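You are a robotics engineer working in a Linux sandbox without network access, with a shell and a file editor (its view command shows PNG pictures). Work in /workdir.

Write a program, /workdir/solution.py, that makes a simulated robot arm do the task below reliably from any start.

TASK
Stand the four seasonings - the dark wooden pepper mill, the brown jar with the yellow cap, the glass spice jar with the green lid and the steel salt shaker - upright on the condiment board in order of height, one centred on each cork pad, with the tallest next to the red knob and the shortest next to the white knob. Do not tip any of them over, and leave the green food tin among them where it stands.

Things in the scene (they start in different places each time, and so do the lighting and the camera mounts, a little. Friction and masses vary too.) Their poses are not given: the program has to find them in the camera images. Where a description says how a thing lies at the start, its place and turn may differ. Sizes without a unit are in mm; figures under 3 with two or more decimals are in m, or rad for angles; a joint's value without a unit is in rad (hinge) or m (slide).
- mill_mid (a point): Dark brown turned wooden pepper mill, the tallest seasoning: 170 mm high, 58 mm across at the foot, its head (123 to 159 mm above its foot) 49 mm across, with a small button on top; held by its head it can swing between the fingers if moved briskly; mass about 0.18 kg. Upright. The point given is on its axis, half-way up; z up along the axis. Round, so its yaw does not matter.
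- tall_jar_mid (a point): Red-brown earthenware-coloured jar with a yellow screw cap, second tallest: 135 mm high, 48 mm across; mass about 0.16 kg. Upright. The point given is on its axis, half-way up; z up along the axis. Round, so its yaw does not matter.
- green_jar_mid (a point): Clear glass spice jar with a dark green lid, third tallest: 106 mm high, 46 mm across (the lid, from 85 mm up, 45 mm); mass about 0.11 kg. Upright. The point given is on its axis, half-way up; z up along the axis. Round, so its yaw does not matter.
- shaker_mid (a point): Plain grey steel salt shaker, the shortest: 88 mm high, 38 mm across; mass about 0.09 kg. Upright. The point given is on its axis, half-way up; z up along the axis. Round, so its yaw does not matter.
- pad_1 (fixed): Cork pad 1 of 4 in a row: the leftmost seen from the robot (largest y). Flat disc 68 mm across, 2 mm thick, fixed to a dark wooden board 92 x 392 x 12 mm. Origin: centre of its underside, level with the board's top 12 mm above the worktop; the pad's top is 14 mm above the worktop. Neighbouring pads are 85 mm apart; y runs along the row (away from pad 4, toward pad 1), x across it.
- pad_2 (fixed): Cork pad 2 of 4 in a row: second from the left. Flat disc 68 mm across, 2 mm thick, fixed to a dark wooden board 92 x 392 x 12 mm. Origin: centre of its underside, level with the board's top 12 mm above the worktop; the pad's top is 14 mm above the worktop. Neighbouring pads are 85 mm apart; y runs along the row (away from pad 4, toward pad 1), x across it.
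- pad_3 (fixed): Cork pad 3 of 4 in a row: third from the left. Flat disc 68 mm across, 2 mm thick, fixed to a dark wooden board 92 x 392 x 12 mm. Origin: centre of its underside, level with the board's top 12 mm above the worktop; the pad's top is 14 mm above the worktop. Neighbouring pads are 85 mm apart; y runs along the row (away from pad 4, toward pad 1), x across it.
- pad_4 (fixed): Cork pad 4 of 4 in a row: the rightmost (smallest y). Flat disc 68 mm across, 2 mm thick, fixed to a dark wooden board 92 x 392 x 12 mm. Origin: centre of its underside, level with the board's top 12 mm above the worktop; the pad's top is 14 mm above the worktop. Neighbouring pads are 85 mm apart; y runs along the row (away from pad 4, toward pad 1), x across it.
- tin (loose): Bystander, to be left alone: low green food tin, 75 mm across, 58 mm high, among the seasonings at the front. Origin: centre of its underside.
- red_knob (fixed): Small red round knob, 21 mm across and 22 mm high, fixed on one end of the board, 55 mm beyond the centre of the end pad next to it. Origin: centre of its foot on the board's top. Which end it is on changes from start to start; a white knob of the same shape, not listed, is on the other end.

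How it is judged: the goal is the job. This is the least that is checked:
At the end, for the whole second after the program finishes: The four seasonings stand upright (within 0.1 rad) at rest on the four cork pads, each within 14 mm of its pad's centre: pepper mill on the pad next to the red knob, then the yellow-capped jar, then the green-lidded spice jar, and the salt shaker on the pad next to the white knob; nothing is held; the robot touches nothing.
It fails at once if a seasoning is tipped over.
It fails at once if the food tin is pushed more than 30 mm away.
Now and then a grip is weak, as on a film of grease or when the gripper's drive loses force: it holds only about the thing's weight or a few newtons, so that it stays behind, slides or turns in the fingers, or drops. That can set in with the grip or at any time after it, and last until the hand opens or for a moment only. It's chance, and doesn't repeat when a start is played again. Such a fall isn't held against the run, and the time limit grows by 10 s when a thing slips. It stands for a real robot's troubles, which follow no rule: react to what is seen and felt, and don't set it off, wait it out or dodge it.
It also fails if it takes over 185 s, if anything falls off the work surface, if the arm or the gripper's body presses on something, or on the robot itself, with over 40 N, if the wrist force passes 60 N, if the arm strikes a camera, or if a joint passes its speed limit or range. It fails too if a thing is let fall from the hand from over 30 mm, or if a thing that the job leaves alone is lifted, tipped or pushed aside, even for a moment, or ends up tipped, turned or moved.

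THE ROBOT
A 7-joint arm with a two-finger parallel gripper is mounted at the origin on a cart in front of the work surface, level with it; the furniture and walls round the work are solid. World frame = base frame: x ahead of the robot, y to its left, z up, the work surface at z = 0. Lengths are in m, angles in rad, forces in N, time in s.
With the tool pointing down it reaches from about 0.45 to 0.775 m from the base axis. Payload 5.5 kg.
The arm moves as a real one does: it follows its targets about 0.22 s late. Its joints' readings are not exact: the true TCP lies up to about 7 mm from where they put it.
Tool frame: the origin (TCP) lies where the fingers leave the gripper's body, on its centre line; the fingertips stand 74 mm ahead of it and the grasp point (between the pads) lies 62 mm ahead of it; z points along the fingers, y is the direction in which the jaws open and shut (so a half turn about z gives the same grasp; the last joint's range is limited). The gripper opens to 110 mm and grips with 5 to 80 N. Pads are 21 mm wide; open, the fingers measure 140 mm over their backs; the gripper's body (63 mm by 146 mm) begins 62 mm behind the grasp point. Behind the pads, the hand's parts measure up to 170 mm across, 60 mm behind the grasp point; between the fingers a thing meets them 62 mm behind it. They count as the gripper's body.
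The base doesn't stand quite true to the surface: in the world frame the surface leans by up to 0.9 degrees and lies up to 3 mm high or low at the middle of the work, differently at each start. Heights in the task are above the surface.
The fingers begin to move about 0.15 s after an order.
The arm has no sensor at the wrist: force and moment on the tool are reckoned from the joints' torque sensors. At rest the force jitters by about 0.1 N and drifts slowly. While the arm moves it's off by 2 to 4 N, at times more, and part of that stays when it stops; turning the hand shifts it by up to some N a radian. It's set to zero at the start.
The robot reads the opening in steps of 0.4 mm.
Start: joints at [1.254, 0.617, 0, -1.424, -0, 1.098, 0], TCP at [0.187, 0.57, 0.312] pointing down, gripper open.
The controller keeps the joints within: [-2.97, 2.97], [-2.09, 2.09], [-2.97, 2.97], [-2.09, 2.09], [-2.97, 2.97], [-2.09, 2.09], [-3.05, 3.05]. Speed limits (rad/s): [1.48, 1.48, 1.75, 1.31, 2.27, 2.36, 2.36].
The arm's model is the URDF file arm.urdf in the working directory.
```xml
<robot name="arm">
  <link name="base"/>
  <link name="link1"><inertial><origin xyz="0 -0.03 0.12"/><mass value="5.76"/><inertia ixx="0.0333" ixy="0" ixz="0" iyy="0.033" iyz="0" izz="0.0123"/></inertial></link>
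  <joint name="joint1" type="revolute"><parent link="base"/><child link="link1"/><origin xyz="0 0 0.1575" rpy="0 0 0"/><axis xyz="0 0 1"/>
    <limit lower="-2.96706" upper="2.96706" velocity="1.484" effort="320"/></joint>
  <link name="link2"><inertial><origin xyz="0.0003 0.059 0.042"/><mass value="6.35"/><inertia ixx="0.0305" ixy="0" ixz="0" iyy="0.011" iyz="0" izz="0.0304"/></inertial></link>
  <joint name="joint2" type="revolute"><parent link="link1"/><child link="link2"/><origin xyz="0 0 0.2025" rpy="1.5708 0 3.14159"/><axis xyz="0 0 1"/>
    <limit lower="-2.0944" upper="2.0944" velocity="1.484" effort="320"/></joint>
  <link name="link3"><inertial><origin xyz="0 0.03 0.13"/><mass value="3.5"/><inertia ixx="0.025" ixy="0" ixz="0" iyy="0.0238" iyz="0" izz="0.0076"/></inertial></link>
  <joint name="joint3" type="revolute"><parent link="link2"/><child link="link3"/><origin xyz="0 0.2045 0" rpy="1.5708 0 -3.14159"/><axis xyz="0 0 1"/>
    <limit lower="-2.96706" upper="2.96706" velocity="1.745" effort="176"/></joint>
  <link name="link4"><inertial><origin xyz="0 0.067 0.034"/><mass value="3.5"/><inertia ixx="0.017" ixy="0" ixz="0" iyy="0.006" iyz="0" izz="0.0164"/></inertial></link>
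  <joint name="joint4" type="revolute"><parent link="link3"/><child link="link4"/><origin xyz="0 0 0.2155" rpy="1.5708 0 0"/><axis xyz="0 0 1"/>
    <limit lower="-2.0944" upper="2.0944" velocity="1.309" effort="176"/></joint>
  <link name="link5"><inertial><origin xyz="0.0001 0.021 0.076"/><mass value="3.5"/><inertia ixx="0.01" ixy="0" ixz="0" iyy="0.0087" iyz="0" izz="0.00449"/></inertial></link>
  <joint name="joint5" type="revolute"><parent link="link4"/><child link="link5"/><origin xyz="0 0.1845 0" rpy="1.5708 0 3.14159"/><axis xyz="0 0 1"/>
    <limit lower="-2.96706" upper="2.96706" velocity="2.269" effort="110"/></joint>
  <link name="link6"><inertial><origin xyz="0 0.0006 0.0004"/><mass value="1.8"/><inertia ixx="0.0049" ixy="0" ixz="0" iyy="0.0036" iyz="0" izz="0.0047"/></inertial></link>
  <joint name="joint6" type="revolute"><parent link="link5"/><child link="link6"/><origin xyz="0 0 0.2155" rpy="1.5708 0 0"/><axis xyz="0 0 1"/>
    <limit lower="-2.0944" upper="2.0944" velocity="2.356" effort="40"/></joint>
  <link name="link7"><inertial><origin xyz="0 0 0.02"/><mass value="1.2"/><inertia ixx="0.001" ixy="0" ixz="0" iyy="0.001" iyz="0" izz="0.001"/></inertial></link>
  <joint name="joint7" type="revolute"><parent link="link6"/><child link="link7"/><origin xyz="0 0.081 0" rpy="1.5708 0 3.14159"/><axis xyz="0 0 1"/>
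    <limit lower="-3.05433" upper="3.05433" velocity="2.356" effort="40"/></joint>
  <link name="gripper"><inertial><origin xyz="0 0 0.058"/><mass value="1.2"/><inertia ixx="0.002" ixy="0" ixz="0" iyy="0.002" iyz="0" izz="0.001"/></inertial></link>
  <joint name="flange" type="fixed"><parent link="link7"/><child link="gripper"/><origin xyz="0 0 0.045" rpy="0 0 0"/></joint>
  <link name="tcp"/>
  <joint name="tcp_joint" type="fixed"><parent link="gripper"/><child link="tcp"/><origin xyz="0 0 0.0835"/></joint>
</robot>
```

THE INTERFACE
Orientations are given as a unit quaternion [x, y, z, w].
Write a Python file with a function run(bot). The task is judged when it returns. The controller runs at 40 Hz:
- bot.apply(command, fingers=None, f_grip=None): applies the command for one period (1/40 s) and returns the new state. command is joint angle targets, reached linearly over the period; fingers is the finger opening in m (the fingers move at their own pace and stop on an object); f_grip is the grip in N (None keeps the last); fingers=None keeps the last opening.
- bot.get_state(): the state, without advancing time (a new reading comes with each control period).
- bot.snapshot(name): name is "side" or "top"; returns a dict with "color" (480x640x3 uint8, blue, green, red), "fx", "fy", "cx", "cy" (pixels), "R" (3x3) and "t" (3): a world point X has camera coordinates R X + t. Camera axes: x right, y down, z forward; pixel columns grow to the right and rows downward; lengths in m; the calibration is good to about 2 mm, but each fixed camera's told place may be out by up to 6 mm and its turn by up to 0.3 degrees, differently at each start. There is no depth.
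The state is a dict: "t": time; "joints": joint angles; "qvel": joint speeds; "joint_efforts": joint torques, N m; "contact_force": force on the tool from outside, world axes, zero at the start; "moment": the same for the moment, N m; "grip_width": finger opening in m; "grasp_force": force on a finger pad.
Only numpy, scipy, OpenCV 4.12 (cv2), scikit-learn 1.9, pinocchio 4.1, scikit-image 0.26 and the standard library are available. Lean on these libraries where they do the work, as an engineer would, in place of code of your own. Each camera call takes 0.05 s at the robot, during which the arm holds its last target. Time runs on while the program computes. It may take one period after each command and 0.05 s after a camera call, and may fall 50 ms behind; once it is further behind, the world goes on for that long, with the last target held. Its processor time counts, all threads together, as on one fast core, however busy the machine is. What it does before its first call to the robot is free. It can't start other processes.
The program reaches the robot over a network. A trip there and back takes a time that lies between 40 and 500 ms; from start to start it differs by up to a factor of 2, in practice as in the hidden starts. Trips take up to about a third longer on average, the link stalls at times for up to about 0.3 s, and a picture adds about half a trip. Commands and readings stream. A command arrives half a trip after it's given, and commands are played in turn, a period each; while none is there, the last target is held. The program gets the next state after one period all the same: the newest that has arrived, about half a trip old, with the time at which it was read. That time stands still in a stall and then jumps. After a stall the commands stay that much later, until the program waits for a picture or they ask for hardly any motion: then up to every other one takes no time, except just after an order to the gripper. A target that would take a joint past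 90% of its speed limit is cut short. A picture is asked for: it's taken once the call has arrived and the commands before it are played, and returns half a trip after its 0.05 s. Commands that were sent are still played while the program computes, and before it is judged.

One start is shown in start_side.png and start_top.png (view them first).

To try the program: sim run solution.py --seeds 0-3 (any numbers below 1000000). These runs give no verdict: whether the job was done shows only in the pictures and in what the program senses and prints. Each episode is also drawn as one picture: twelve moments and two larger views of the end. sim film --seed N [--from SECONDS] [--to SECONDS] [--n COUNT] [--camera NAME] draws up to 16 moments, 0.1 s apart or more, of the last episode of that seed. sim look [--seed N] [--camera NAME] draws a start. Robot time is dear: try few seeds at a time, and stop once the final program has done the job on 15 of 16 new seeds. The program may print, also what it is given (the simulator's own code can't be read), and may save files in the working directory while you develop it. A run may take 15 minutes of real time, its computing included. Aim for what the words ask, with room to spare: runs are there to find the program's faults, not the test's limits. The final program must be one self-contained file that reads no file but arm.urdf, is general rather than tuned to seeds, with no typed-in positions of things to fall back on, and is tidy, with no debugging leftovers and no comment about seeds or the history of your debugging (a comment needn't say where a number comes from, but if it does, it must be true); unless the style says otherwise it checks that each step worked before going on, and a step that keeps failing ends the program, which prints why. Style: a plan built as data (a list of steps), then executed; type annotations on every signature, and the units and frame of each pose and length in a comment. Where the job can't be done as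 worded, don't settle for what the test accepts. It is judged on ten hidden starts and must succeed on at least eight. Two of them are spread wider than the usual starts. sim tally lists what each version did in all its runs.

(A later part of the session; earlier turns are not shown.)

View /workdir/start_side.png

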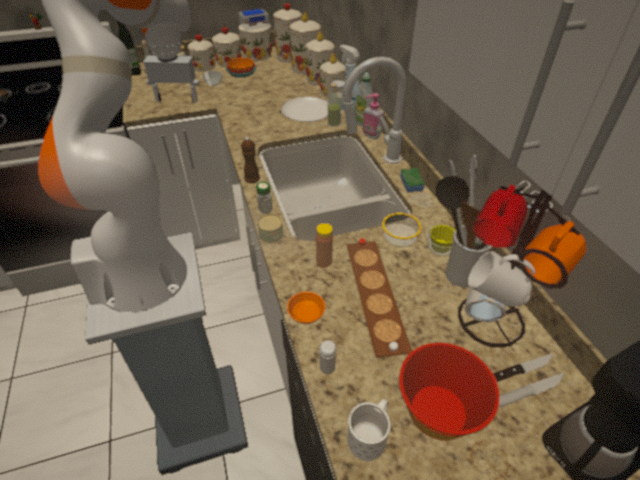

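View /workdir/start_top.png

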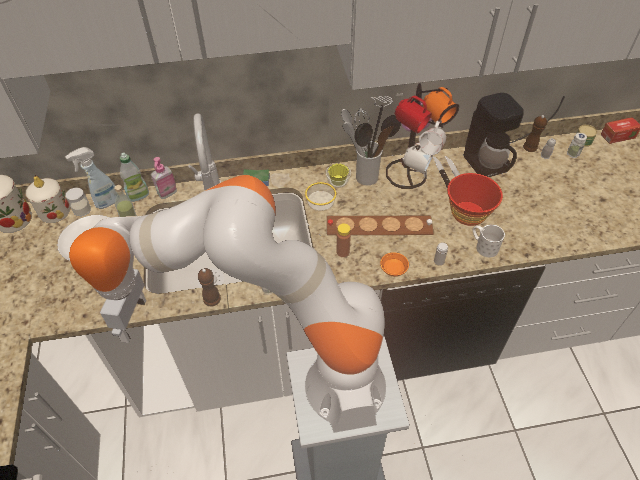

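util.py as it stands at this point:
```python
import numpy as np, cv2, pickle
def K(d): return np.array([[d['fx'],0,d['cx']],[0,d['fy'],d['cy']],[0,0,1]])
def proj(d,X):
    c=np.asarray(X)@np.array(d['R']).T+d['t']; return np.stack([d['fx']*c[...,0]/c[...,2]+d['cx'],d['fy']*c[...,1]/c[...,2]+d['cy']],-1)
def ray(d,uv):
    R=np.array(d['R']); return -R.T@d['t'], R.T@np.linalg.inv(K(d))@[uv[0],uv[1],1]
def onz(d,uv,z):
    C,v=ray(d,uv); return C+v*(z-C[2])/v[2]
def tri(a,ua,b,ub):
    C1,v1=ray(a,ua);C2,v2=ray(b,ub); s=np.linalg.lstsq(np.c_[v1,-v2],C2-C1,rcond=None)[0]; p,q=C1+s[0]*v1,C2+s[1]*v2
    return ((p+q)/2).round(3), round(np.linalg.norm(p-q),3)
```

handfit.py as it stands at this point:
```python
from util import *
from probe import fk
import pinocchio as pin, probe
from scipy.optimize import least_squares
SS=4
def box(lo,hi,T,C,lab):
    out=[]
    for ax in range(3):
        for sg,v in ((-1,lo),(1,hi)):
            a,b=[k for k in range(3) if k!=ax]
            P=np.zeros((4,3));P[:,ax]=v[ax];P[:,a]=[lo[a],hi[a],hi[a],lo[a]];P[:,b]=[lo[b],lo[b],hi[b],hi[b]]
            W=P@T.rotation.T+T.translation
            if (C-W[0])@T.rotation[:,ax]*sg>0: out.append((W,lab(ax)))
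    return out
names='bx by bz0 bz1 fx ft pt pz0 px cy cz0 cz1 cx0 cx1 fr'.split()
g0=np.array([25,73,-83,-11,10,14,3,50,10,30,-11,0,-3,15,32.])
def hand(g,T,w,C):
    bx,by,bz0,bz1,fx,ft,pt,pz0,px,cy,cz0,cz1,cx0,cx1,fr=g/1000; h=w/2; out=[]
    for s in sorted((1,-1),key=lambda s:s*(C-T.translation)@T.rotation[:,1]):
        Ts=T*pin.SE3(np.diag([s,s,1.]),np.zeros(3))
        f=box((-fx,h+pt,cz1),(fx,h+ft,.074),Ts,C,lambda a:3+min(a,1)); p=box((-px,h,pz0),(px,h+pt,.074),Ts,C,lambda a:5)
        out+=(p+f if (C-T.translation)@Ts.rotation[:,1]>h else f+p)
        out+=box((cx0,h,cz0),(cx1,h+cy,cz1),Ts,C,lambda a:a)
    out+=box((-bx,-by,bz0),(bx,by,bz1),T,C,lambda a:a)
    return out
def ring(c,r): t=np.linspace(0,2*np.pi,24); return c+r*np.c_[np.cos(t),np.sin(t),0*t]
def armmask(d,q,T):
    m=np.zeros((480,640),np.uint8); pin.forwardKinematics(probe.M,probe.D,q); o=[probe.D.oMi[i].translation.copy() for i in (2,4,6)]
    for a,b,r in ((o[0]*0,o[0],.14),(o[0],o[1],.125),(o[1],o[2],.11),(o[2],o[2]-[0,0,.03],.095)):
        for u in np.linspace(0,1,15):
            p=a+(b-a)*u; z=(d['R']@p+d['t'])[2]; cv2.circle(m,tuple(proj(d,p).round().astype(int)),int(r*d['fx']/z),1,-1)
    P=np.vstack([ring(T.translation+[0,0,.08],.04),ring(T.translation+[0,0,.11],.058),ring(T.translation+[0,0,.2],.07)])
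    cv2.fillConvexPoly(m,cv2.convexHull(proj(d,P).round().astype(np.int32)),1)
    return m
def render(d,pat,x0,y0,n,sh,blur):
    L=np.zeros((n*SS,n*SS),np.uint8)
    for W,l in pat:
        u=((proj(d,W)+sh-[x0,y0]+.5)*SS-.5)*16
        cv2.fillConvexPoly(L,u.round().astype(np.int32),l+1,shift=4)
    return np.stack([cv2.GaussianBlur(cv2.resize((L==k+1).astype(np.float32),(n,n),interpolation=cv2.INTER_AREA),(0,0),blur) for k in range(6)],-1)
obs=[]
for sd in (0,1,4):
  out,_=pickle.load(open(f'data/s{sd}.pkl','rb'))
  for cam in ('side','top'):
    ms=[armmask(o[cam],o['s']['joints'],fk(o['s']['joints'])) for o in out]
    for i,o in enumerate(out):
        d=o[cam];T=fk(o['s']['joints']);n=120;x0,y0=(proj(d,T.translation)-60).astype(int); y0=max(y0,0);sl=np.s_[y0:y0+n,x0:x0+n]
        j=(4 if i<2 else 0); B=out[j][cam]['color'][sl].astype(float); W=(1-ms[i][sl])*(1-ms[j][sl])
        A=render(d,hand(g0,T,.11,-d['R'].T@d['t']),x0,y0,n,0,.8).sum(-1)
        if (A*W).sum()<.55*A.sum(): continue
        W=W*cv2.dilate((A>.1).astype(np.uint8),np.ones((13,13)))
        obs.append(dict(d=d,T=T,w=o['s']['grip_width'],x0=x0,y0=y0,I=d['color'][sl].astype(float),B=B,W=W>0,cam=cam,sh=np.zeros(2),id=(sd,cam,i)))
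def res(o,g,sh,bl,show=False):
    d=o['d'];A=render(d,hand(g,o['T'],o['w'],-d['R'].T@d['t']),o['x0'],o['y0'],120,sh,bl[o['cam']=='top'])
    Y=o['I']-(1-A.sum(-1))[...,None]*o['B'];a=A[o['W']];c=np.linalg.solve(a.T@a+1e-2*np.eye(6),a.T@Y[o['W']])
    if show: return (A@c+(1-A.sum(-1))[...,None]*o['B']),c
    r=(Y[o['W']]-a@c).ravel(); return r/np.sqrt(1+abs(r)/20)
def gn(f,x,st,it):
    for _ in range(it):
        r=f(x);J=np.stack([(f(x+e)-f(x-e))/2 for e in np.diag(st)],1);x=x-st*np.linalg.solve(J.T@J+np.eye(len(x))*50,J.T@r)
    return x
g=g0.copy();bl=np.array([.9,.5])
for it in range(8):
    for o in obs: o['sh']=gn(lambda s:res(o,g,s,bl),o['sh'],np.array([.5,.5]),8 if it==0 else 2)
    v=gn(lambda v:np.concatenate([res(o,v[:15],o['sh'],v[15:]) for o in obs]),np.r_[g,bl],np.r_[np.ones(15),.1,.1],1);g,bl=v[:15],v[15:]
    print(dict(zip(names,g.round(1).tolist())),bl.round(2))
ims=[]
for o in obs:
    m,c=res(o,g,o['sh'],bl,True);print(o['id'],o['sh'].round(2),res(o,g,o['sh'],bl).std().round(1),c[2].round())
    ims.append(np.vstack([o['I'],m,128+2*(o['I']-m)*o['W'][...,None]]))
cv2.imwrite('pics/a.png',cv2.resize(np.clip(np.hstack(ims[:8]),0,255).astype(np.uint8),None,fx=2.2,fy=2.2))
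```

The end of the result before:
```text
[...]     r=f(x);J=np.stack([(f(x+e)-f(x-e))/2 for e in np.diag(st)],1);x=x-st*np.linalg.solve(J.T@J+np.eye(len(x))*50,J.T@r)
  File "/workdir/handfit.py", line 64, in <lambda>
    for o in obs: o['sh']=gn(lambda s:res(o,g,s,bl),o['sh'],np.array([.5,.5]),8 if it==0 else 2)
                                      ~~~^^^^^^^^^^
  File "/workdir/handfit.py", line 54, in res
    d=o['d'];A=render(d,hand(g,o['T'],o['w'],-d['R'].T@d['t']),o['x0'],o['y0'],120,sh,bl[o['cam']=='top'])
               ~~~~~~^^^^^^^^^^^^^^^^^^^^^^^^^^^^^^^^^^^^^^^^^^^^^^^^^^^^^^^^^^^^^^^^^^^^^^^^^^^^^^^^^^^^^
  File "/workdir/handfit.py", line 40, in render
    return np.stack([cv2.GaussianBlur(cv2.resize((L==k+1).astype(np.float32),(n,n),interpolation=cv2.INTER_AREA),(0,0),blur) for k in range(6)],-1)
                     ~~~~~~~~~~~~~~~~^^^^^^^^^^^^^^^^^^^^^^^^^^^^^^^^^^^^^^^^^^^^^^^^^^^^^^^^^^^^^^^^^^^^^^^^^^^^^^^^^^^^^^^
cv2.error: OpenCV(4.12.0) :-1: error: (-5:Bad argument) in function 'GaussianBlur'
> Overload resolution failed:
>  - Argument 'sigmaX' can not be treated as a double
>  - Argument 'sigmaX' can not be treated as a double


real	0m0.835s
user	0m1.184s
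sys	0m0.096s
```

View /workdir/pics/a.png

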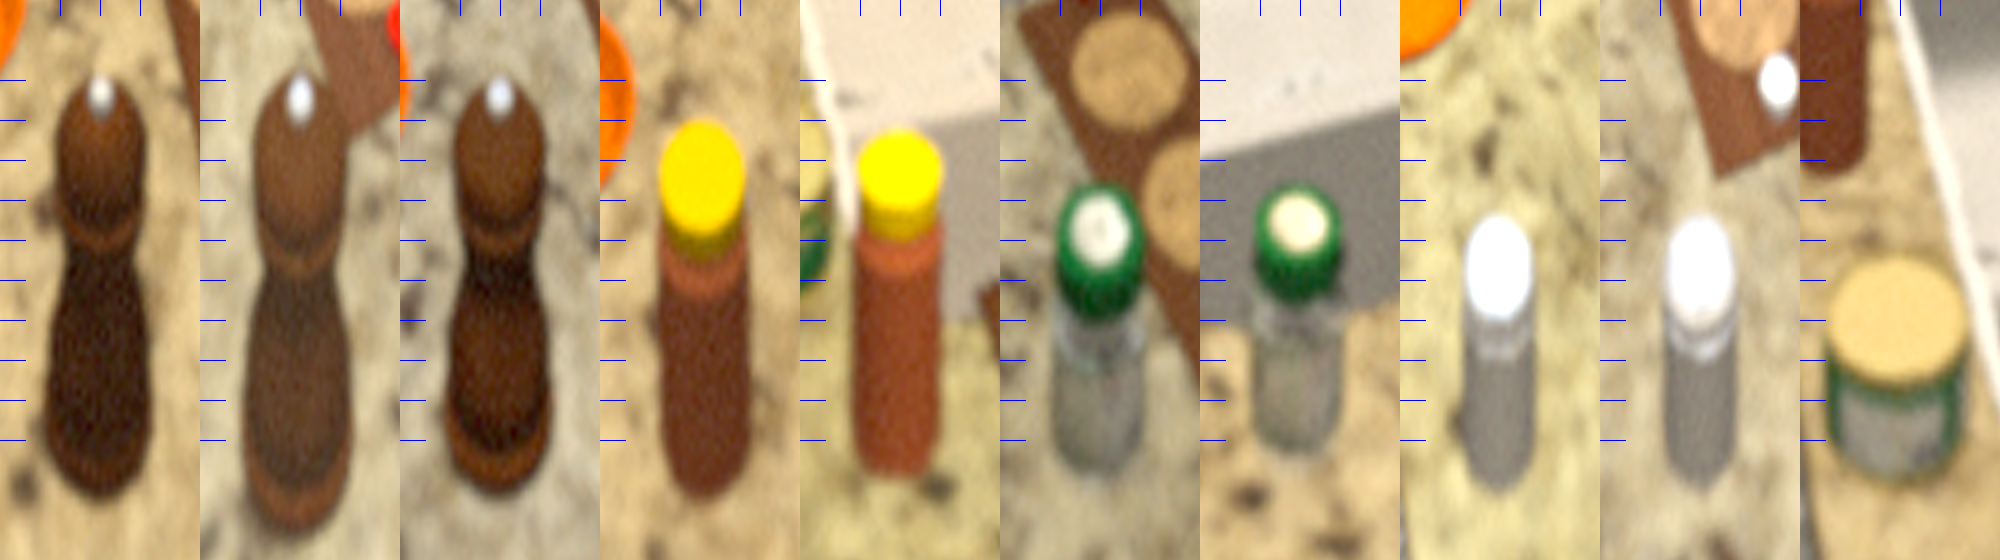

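```bash
cd /workdir; sed -i "s/bl\[o\['cam'\]=='top'\]/float(bl[int(o['cam']=='top')])/" handfit.py; time python handfit.py
```

View /workdir/pics/a.png

```text
{'bx': 23.9, 'by': 71.8, 'bz0': -79.5, 'bz1': -11.8, 'fx': 9.0, 'ft': 13.2, 'pt': 2.2, 'pz0': 44.9, 'px': 7.7, 'cy': 29.7, 'cz0': -10.1, 'cz1': -1.0, 'cx0': -6.3, 'cx1': 12.1, 'fr': 32.0} [1.21 0.5 ]
{'bx': 23.2, 'by': 71.1, 'bz0': -78.0, 'bz1': -11.6, 'fx': 8.4, 'ft': 12.8, 'pt': 1.9, 'pz0': 38.6, 'px': 7.3, 'cy': 28.9, 'cz0': -7.7, 'cz1': 1.6, 'cx0': -9.7, 'cx1': 9.5, 'fr': 32.0} [1.09 0.5 ]
{'bx': 23.1, 'by': 71.1, 'bz0': -77.6, 'bz1': -11.3, 'fx': 8.5, 'ft': 12.5, 'pt': 2.1, 'pz0': 37.8, 'px': 7.9, 'cy': 28.4, 'cz0': -7.0, 'cz1': 2.8, 'cx0': -11.7, 'cx1': 9.5, 'fr': 32.0} [1.02 0.5 ]
{'bx': 23.1, 'by': 71.0, 'bz0': -77.4, 'bz1': -11.0, 'fx': 8.1, 'ft': 12.7, 'pt': 2.1, 'pz0': 37.7, 'px': 8.0, 'cy': 28.5, 'cz0': -6.9, 'cz1': 3.0, 'cx0': -11.9, 'cx1': 9.5, 'fr': 32.0} [1.01 0.5 ]
{'bx': 23.2, 'by': 71.0, 'bz0': -77.2, 'bz1': -10.8, 'fx': 7.8, 'ft': 13.0, 'pt': 2.1, 'pz0': 37.6, 'px': 7.8, 'cy': 28.5, 'cz0': -6.7, 'cz1': 3.3, 'cx0': -12.0, 'cx1': 9.5, 'fr': 32.0} [1.01 0.5 ]
{'bx': 23.2, 'by': 71.0, 'bz0': -77.0, 'bz1': -10.5, 'fx': 7.6, 'ft': 13.1, 'pt': 2.1, 'pz0': 37.7, 'px': 7.7, 'cy': 28.5, 'cz0': -6.5, 'cz1': 3.5, 'cx0': -12.0, 'cx1': 9.5, 'fr': 32.0} [1.01 0.5 ]
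{'bx': 23.2, 'by': 71.0, 'bz0': -76.8, 'bz1': -10.3, 'fx': 7.5, 'ft': 13.2, 'pt': 2.0, 'pz0': 38.0, 'px': 7.7, 'cy': 28.5, 'cz0': -6.3, 'cz1': 3.7, 'cx0': -12.0, 'cx1': 9.5, 'fr': 32.0} [1.01 0.5 ]
{'bx': 23.2, 'by': 71.0, 'bz0': -76.6, 'bz1': -10.1, 'fx': 7.4, 'ft': 13.3, 'pt': 2.0, 'pz0': 38.4, 'px': 7.6, 'cy': 28.5, 'cz0': -6.0, 'cz1': 4.0, 'cx0': -12.0, 'cx1': 9.5, 'fr': 32.0} [1.01 0.5 ]
(0, 'side', 2) [-0.83  4.51] 6.1 [131. 136. 138.]
(0, 'side', 3) [-1.63  4.27] 5.6 [144. 149. 151.]
(0, 'side', 4) [-1.36  4.19] 4.8 [149. 154. 156.]
(0, 'side', 5) [-0.98  4.09] 5.9 [150. 155. 158.]
(0, 'side', 6) [-1.31  4.68] 5.1 [151. 155. 157.]
(0, 'side', 7) [-1.17  4.11] 5.7 [151. 156. 159.]
(0, 'side', 8) [-1.07  4.2 ] 3.6 [149. 154. 156.]
(0, 'side', 9) [-1.04  4.19] 3.6 [149. 154. 156.]
(1, 'side', 2) [0.65 4.55] 6.7 [129. 141. 148.]
(1, 'side', 3) [0.82 5.12] 6.0 [132. 144. 151.]
(4, 'side', 2) [-1.09  4.79] 7.4 [162. 170. 175.]
(4, 'side', 3) [-0.74  5.57] 6.7 [163. 173. 177.]

real	0m13.069s
user	0m15.670s
sys	0m0.148s
```

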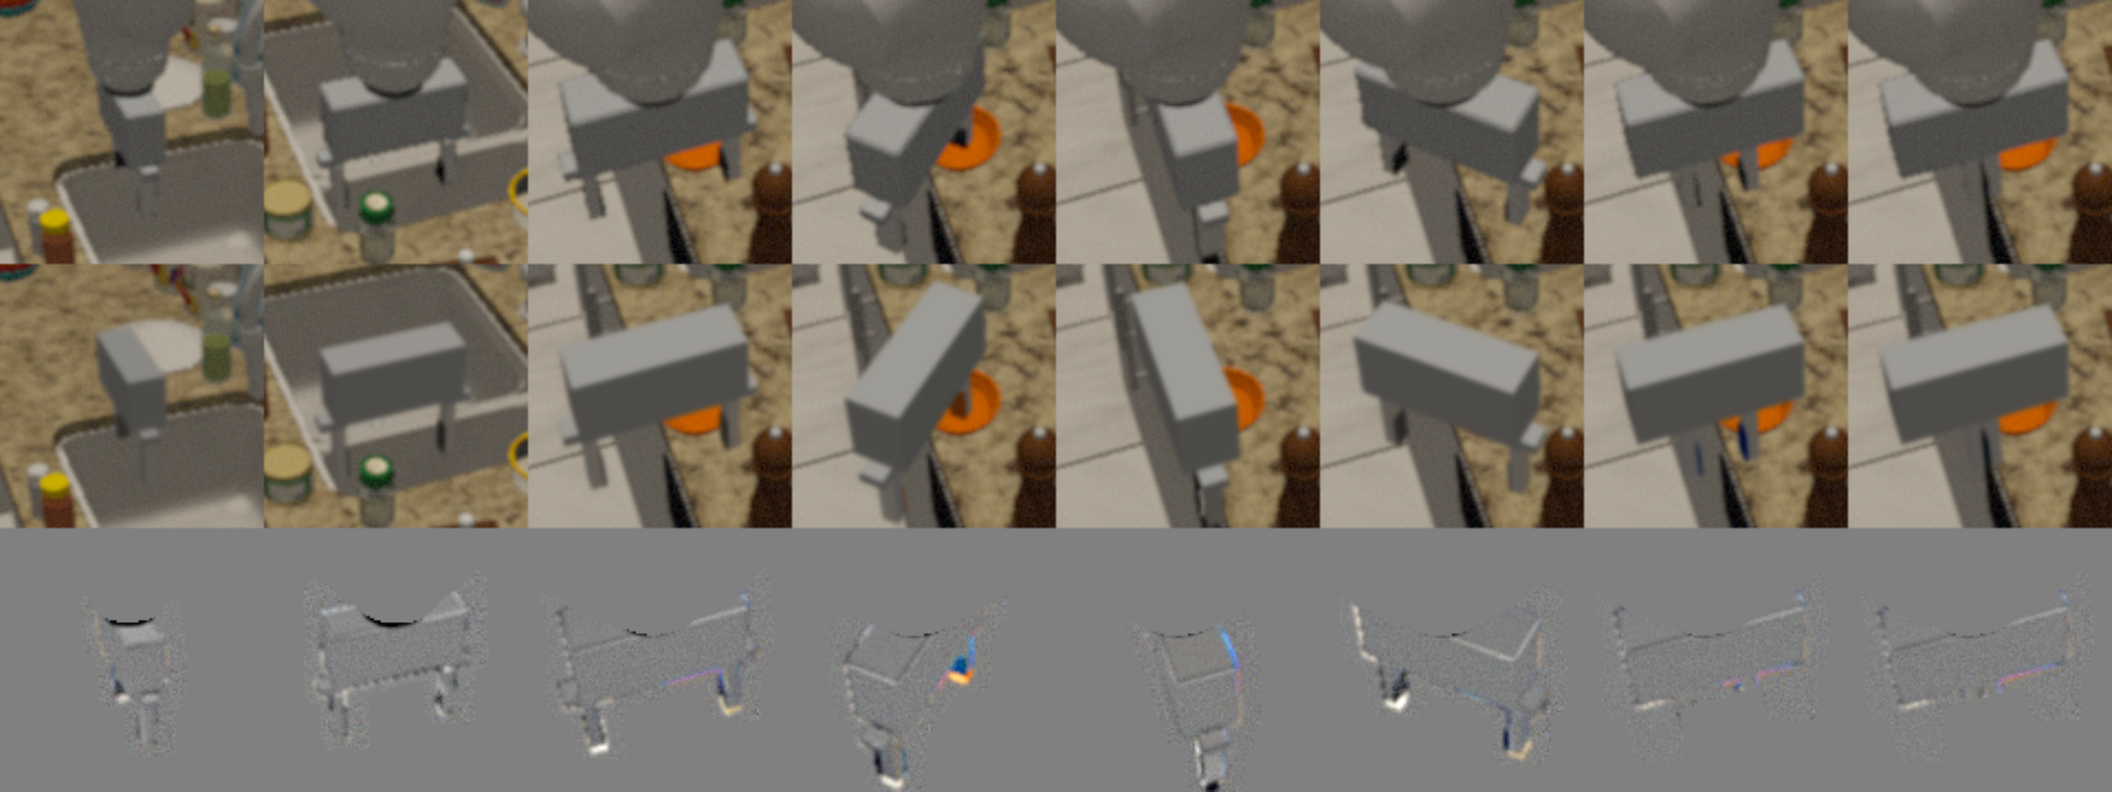

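```bash
cd /workdir; python - <<'E'
s=open('handfit.py').read()
s=s.replace("bx,by,bz0,bz1,fx,ft,pt,pz0,px,cy,cz0,cz1,cx0,cx1,fr=g/1000;","bx,by,tip,bz1,fx,ft,pt,pz0,px,cy,cz0,cz1,cx0,cx1,fr=g/1000;bz0=-.077;")
s=s.replace("h+ft,.074","h+ft,tip").replace("h+pt,.074","h+pt,fr").replace("bz0 bz1 fx","tip bz1 fx")
s=s.replace("[25,73,-83,-11,10,14,3,50,10,30,-11,0,-3,15,32.]","[23,71,68,-11,9,14,3,45,10,30,-7,3,-12,10,68.]")
s=s.replace("SS=4","SS=4\nimport sys;GA=float(sys.argv[1])")
s=s.replace("Y=o['I']-(1-A.sum(-1))[...,None]*o['B']","I=(o['I']/255)**GA*255;B=(o['B']/255)**GA*255;Y=I-(1-A.sum(-1))[...,None]*B")
s=s.replace("    if show: return (A@c+(1-A.sum(-1))[...,None]*o['B']),c\n    r=(Y[o['W']]-a@c).ravel()","    m=(np.maximum(A@c+(1-A.sum(-1))[...,None]*B,0)/255)**(1/GA)*255\n    if show: return m,c\n    r=(o['I']-m)[o['W']].ravel()")
s=s.replace("<.55*","<.4*").replace("(o[0]*0,o[0],.14),(o[0],o[1],.125),(o[1],o[2],.11)","(o[0]*0,o[0],.12),(o[0],o[1],.11),(o[1],o[2],.09)").replace("[0,0,.08],.04)","[0,0,.075],.042)").replace("ims[:8]","ims[::3]").replace("range(8):\n","range(10):\n")
open('handfit.py','w').write(s)
E
python handfit.py 1 | tail -25 > /tmp/g1 ; python handfit.py 2.2 | tail -25 >/tmp/g2; cat /tmp/g1 /tmp/g2
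```

View /workdir/pics/a.png

```text
(0, 'side', 4) [-1.52  4.11] 4.1 [150. 155. 157.]
(0, 'side', 5) [-1.14  4.03] 4.3 [150. 156. 159.]
(0, 'side', 6) [-1.3   4.62] 3.9 [151. 156. 157.]
(0, 'side', 7) [-1.08  4.  ] 4.9 [151. 157. 159.]
(0, 'side', 8) [-1.11  4.  ] 3.6 [149. 155. 157.]
(0, 'side', 9) [-1.1   3.98] 3.6 [150. 155. 157.]
(0, 'top', 0) [2.48 0.49] 4.7 [190. 193. 197.]
(0, 'top', 1) [2.32 0.88] 6.5 [185. 187. 190.]
(0, 'top', 4) [-0.03  2.35] 4.5 [190. 193. 197.]
(0, 'top', 5) [-0.1   2.14] 3.9 [192. 196. 200.]
(0, 'top', 7) [-0.26  2.09] 4.4 [188. 191. 196.]
(0, 'top', 8) [-0.28  2.24] 4.1 [191. 194. 198.]
(0, 'top', 9) [-0.21  2.09] 3.7 [191. 195. 199.]
(1, 'side', 1) [1.98 4.43] 4.5 [137. 148. 155.]
(1, 'side', 2) [0.78 4.81] 4.2 [139. 152. 159.]
(1, 'side', 3) [0.72 5.26] 4.4 [139. 152. 159.]
(1, 'side', 4) [0.8  5.44] 4.3 [135. 147. 154.]
(1, 'top', 0) [-0.76  4.49] 4.6 [188. 197. 203.]
(1, 'top', 1) [-1.17  4.69] 6.1 [186. 196. 202.]
(4, 'side', 1) [0.02 4.25] 5.7 [173. 182. 187.]
(4, 'side', 2) [-1.01  4.86] 4.6 [176. 185. 190.]
(4, 'side', 3) [-0.8   5.55] 4.0 [174. 183. 188.]
(4, 'side', 4) [-0.29  6.53] 4.4 [171. 180. 185.]
(4, 'top', 0) [1.95 4.47] 4.8 [210. 214. 219.]
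(4, 'top', 1) [1.46 4.92] 6.2 [210. 214. 219.]
(0, 'side', 4) [-1.54  4.03] 4.1 [78. 85. 87.]
(0, 'side', 5) [-1.26  3.94] 4.2 [79. 86. 89.]
(0, 'side', 6) [-1.34  4.42] 3.7 [79. 86. 88.]
(0, 'side', 7) [-1.17  3.86] 4.7 [80. 87. 90.]
(0, 'side', 8) [-1.23  3.92] 3.6 [78. 84. 87.]
(0, 'side', 9) [-1.19  3.91] 3.6 [78. 84. 87.]
(0, 'top', 0) [2.5  0.47] 4.6 [135. 140. 145.]
(0, 'top', 1) [2.32 0.89] 6.8 [127. 131. 135.]
(0, 'top', 4) [-0.03  2.28] 4.4 [134. 139. 145.]
(0, 'top', 5) [-0.15  2.14] 4.1 [136. 141. 147.]
(0, 'top', 7) [-0.19  2.01] 4.5 [132. 138. 144.]
(0, 'top', 8) [-0.26  2.23] 4.2 [134. 140. 146.]
(0, 'top', 9) [-0.24  2.05] 3.7 [135. 141. 147.]
(1, 'side', 1) [1.9  4.36] 4.4 [63. 77. 84.]
(1, 'side', 2) [0.75 4.73] 4.1 [67. 81. 90.]
(1, 'side', 3) [0.65 5.15] 4.4 [66. 81. 89.]
(1, 'side', 4) [1.13 5.22] 4.1 [63. 76. 84.]
(1, 'top', 0) [-0.84  4.49] 4.6 [130. 145. 155.]
(1, 'top', 1) [-1.19  4.59] 6.0 [128. 143. 153.]
(4, 'side', 1) [-0.02  4.14] 5.5 [107. 120. 127.]
(4, 'side', 2) [-0.99  4.73] 4.5 [111. 124. 132.]
(4, 'side', 3) [-0.78  5.34] 3.8 [109. 122. 130.]
(4, 'side', 4) [-0.18  6.36] 4.0 [105. 118. 125.]
(4, 'top', 0) [1.95 4.42] 4.9 [167. 175. 182.]
(4, 'top', 1) [1.45 4.84] 6.1 [165. 174. 181.]
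```

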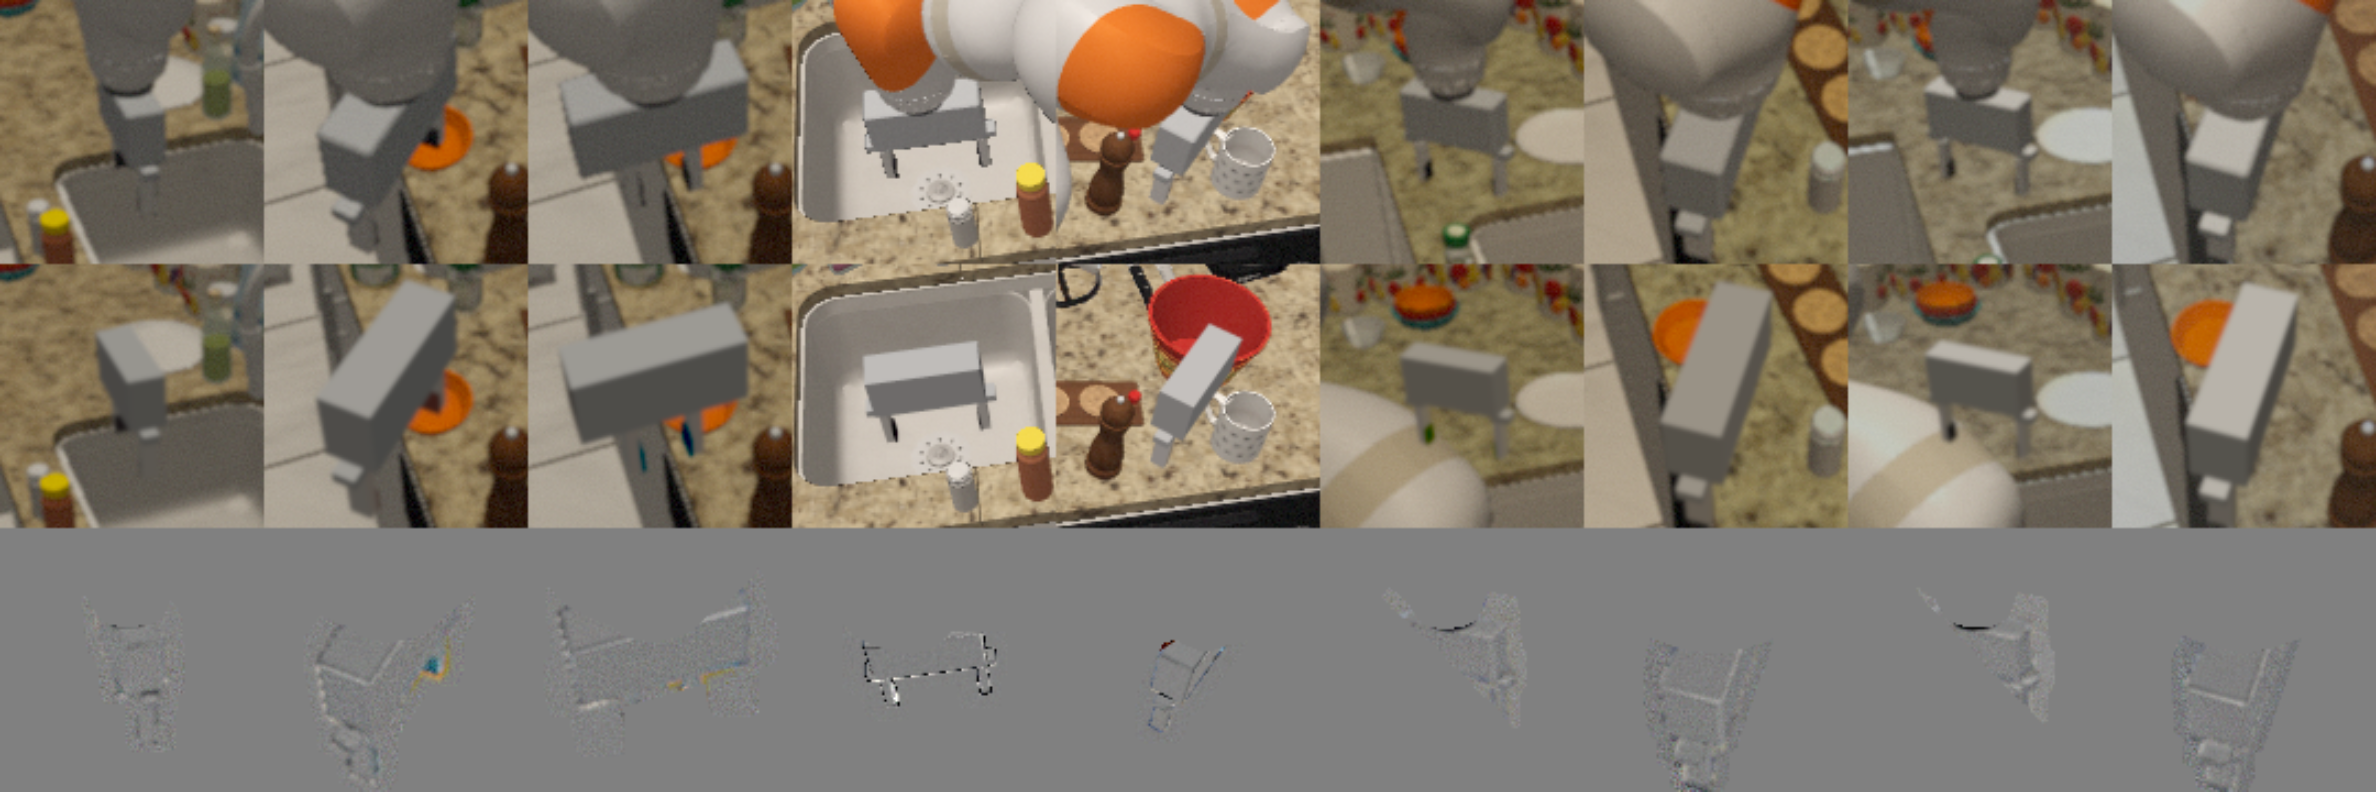

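```bash
cd /workdir; python handfit.py 1 | grep bx | tail -3
```

```text
{'bx': 23.5, 'by': 71.1, 'tip': 64.1, 'bz1': -9.8, 'fx': 10.4, 'ft': 13.3, 'pt': 2.6, 'pz0': 40.8, 'px': 10.0, 'cy': 28.2, 'cz0': -5.8, 'cz1': 4.3, 'cx0': -11.7, 'cx1': 9.7, 'fr': 64.8} [0.96 0.44]
{'bx': 23.5, 'by': 71.1, 'tip': 64.1, 'bz1': -9.8, 'fx': 10.4, 'ft': 13.3, 'pt': 2.6, 'pz0': 40.8, 'px': 10.0, 'cy': 28.2, 'cz0': -5.8, 'cz1': 4.3, 'cx0': -11.7, 'cx1': 9.8, 'fr': 64.7} [0.96 0.44]
{'bx': 23.5, 'by': 71.1, 'tip': 64.1, 'bz1': -9.8, 'fx': 10.4, 'ft': 13.3, 'pt': 2.6, 'pz0': 40.8, 'px': 10.1, 'cy': 28.2, 'cz0': -5.8, 'cz1': 4.3, 'cx0': -11.7, 'cx1': 9.7, 'fr': 64.6} [0.96 0.44]
```

```bash
cd /workdir; cat > reg.py <<'E'
from util import *
import glob
out,log=pickle.load(open('data/s0.pkl','rb')); ref=out[0]['side']
def prep(im):
    g=cv2.cvtColor(im,cv2.COLOR_BGR2GRAY).astype(np.float32); return cv2.GaussianBlur(g,(0,0),.8)
gx,gy=np.meshgrid(np.arange(.36,.9,.003),np.arange(-.75,1.1,.003)); 
pts=[(x,y) for x in np.arange(.39,.9,.04) for y in np.arange(-.75,1.2,.05)]
sift=cv2.SIFT_create(contrastThreshold=.01)
k0,d0=sift.detectAndCompute(prep(ref['color']).astype(np.uint8),None)
res={}
for f in sorted(glob.glob('data/look*.png')):
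    im=cv2.imread(f); k1,d1=sift.detectAndCompute(prep(im).astype(np.uint8),None)
    P=[];U=[]
    for a,b in cv2.BFMatcher().knnMatch(d0,d1,2):
        X=onz(ref,k0[a.queryIdx].pt,0); hsv=cv2.cvtColor(cv2.blur(ref['color'],(9,9)),cv2.COLOR_BGR2HSV)[int(k0[a.queryIdx].pt[1]),int(k0[a.queryIdx].pt[0])] if a.distance<.8*b.distance else None
        if hsv is not None and .35<X[0]<.92 and -.8<X[1]<1.3 and 15<hsv[0]<28 and 50<hsv[1]<125: P.append(X);U.append(k1[a.trainIdx].pt)
    P=np.array(P);U=np.array(U)
    ok,r,t,inl=cv2.solvePnPRansac(P,U,K(ref),None,cv2.Rodrigues(ref['R'])[0],ref['t'].copy().reshape(3,1),True,500,1.0)
    R=cv2.Rodrigues(r)[0];t=t.ravel(); print(f,im.shape,len(inl),(-R.T@t).round(3))
    res[f[9:12]]=dict(ref,color=im,R=R,t=t)
pickle.dump(res,open('data/looks.pkl','wb'))
ims=[d['color'][110:430,220:440] for d in res.values()]
cv2.imwrite('pics/a.png',np.vstack([np.hstack(ims[i:i+12]) for i in range(0,48,12)]))
for c,s in log[:120:4]: print(round(s['t'],3),(c-s['joints'])[[0,1,6]].round(4),s['contact_force'].round(1))
E
python reg.py
```

View /workdir/pics/a.png

```text
data/look100.png (480, 640, 3) 574 [ 0.196 -0.951  0.945]
data/look101.png (480, 640, 3) 420 [ 0.22  -0.961  0.953]
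data/look102.png (480, 640, 3) 457 [ 0.223 -0.97   0.97 ]
data/look103.png (480, 640, 3) 491 [ 0.212 -0.955  0.949]
data/look104.png (480, 640, 3) 523 [ 0.219 -0.942  0.957]
data/look105.png (480, 640, 3) 474 [ 0.209 -0.971  0.957]
data/look106.png (480, 640, 3) 337 [ 0.214 -0.957  0.953]
data/look107.png (480, 640, 3) 497 [ 0.207 -0.946  0.973]
data/look108.png (480, 640, 3) 560 [ 0.196 -0.953  0.976]
data/look109.png (480, 640, 3) 437 [ 0.221 -0.95   0.945]
data/look110.png (480, 640, 3) 502 [ 0.203 -0.969  0.947]
data/look111.png (480, 640, 3) 315 [ 0.205 -0.955  0.953]
data/look112.png (480, 640, 3) 418 [ 0.216 -0.97   0.945]
data/look113.png (480, 640, 3) 485 [ 0.191 -0.958  0.971]
data/look114.png (480, 640, 3) 436 [ 0.211 -0.953  0.963]
data/look115.png (480, 640, 3) 493 [ 0.196 -0.948  0.969]
data/look116.png (480, 640, 3) 500 [ 0.214 -0.975  0.948]
data/look117.png (480, 640, 3) 357 [ 0.22  -0.97   0.962]
data/look118.png (480, 640, 3) 527 [ 0.199 -0.937  0.945]
data/look119.png (480, 640, 3) 455 [ 0.207 -0.954  0.973]
data/look120.png (480, 640, 3) 444 [ 0.192 -0.968  0.961]
data/look121.png (480, 640, 3) 463 [ 0.213 -0.949  0.959]
data/look122.png (480, 640, 3) 482 [ 0.21  -0.938  0.947]
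data/look123.png (480, 640, 3) 513 [ 0.204 -0.969  0.954]
data/look124.png (480, 640, 3) 510 [ 0.223 -0.948  0.95 ]
data/look125.png (480, 640, 3) 501 [ 0.2   -0.967  0.959]
data/look126.png (480, 640, 3) 549 [ 0.197 -0.965  0.943]
data/look127.png (480, 640, 3) 439 [ 0.213 -0.963  0.962]
data/look128.png (480, 640, 3) 469 [ 0.21  -0.96   0.977]
data/look129.png (480, 640, 3) 416 [ 0.212 -0.942  0.976]
data/look130.png (480, 640, 3) 384 [ 0.218 -0.968  0.948]
data/look131.png (480, 640, 3) 528 [ 0.187 -0.943  0.954]
data/look132.png (480, 640, 3) 376 [ 0.218 -0.939  0.955]
data/look133.png (480, 640, 3) 356 [ 0.195 -0.971  0.964]
data/look134.png (480, 640, 3) 466 [ 0.187 -0.939  0.953]
data/look135.png (480, 640, 3) 479 [ 0.199 -0.973  0.939]
data/look136.png (480, 640, 3) 371 [ 0.207 -0.966  0.964]
data/look137.png (480, 640, 3) 440 [ 0.203 -0.968  0.947]
data/look138.png (480, 640, 3) 490 [ 0.195 -0.96   0.96 ]
data/look139.png (480, 640, 3) 432 [ 0.205 -0.965  0.965]
data/look140.png (480, 640, 3) 423 [ 0.188 -0.966  0.974]
data/look141.png (480, 640, 3) 448 [ 0.221 -0.943  0.973]
data/look142.png (480, 640, 3) 493 [ 0.2   -0.937  0.96 ]
data/look143.png (480, 640, 3) 521 [ 0.203 -0.954  0.954]
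data/look144.png (480, 640, 3) 537 [ 0.204 -0.938  0.971]
data/look145.png (480, 640, 3) 472 [ 0.203 -0.953  0.951]
data/look146.png (480, 640, 3) 467 [ 0.215 -0.973  0.947]
data/look147.png (480, 640, 3) 445 [ 0.193 -0.94   0.971]
0.267 [-0.0011 -0.0005  0.0018] [-0.  -0.1 -0. ]
0.4 [-0.026  -0.0113  0.0437] [ 0.1 -0.   0.1]
0.5 [-0.0797 -0.0345  0.1334] [-1.3  0.6 -0.7]
0.608 [-0.1437 -0.0621  0.24  ] [-2.7  2.1 -0.1]
0.708 [-0.1991 -0.0861  0.3325] [-4.   3.5 -0.6]
0.8 [-0.2366 -0.1023  0.3955] [-1.6  3.2 -0.8]
0.892 [-0.2476 -0.1071  0.4143] [ 0.7  2.7 -2.7]
0.992 [-0.2228 -0.0964  0.3731] [ 2.7  1.5 -1.4]
1.108 [-0.1525 -0.066   0.2558] [ 3.4 -0.9 -2.3]
1.208 [-0.0883 -0.0383  0.1487] [ 4.3 -4.  -0.6]
1.308 [-0.0439 -0.019   0.0747] [ 2.8 -3.5 -0.7]
1.408 [-0.0202 -0.0087  0.0347] [ 3.4 -1.7 -1.2]
1.508 [-0.0089 -0.0039  0.0155] [ 3.4 -2.2 -0.7]
1.608 [-0.0039 -0.0017  0.0068] [ 2.8 -1.8 -1.1]
1.708 [-0.0017 -0.0007  0.003 ] [ 2.8 -1.6 -1.1]
2.133 [-0.015  -0.     -0.0149] [ 3.8 -0.9 -2.2]
2.233 [-0.0575  0.     -0.0573] [ 2.4 -0.3 -2.2]
2.333 [-0.1162 -0.     -0.1158] [ 1.1 -0.3 -1.9]
2.433 [-0.174   0.     -0.1735] [-0.1 -0.1  0.3]
2.533 [-0.2179 -0.     -0.2173] [-0.5 -0.2  0.2]
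2.633 [-0.2395 -0.     -0.239 ] [ 2.8 -1.2 -0.9]
2.717 [-0.2481 -0.     -0.2477] [ 1.5  0.2 -1.5]
2.833 [-0.204  -0.     -0.2039] [ 3.4 -2.  -1.3]
2.933 [-0.15   -0.     -0.1502] [ 4.9 -2.  -0.3]
3.033 [-0.0874 -0.     -0.0878] [ 5.1 -3.5 -1. ]
3.125 [-0.0465 -0.     -0.0471] [ 3.3 -5.8 -2.1]
3.233 [-0.0201 -0.     -0.0206] [ 3.3 -3.8 -0.1]
3.325 [-0.0095 -0.     -0.0099] [ 2.2 -2.6 -0.7]
3.425 [-0.0041  0.     -0.0043] [ 1.6 -2.8 -0.9]
3.533 [-0.0017  0.     -0.0018] [ 0.9 -0.9 -0.4]
```

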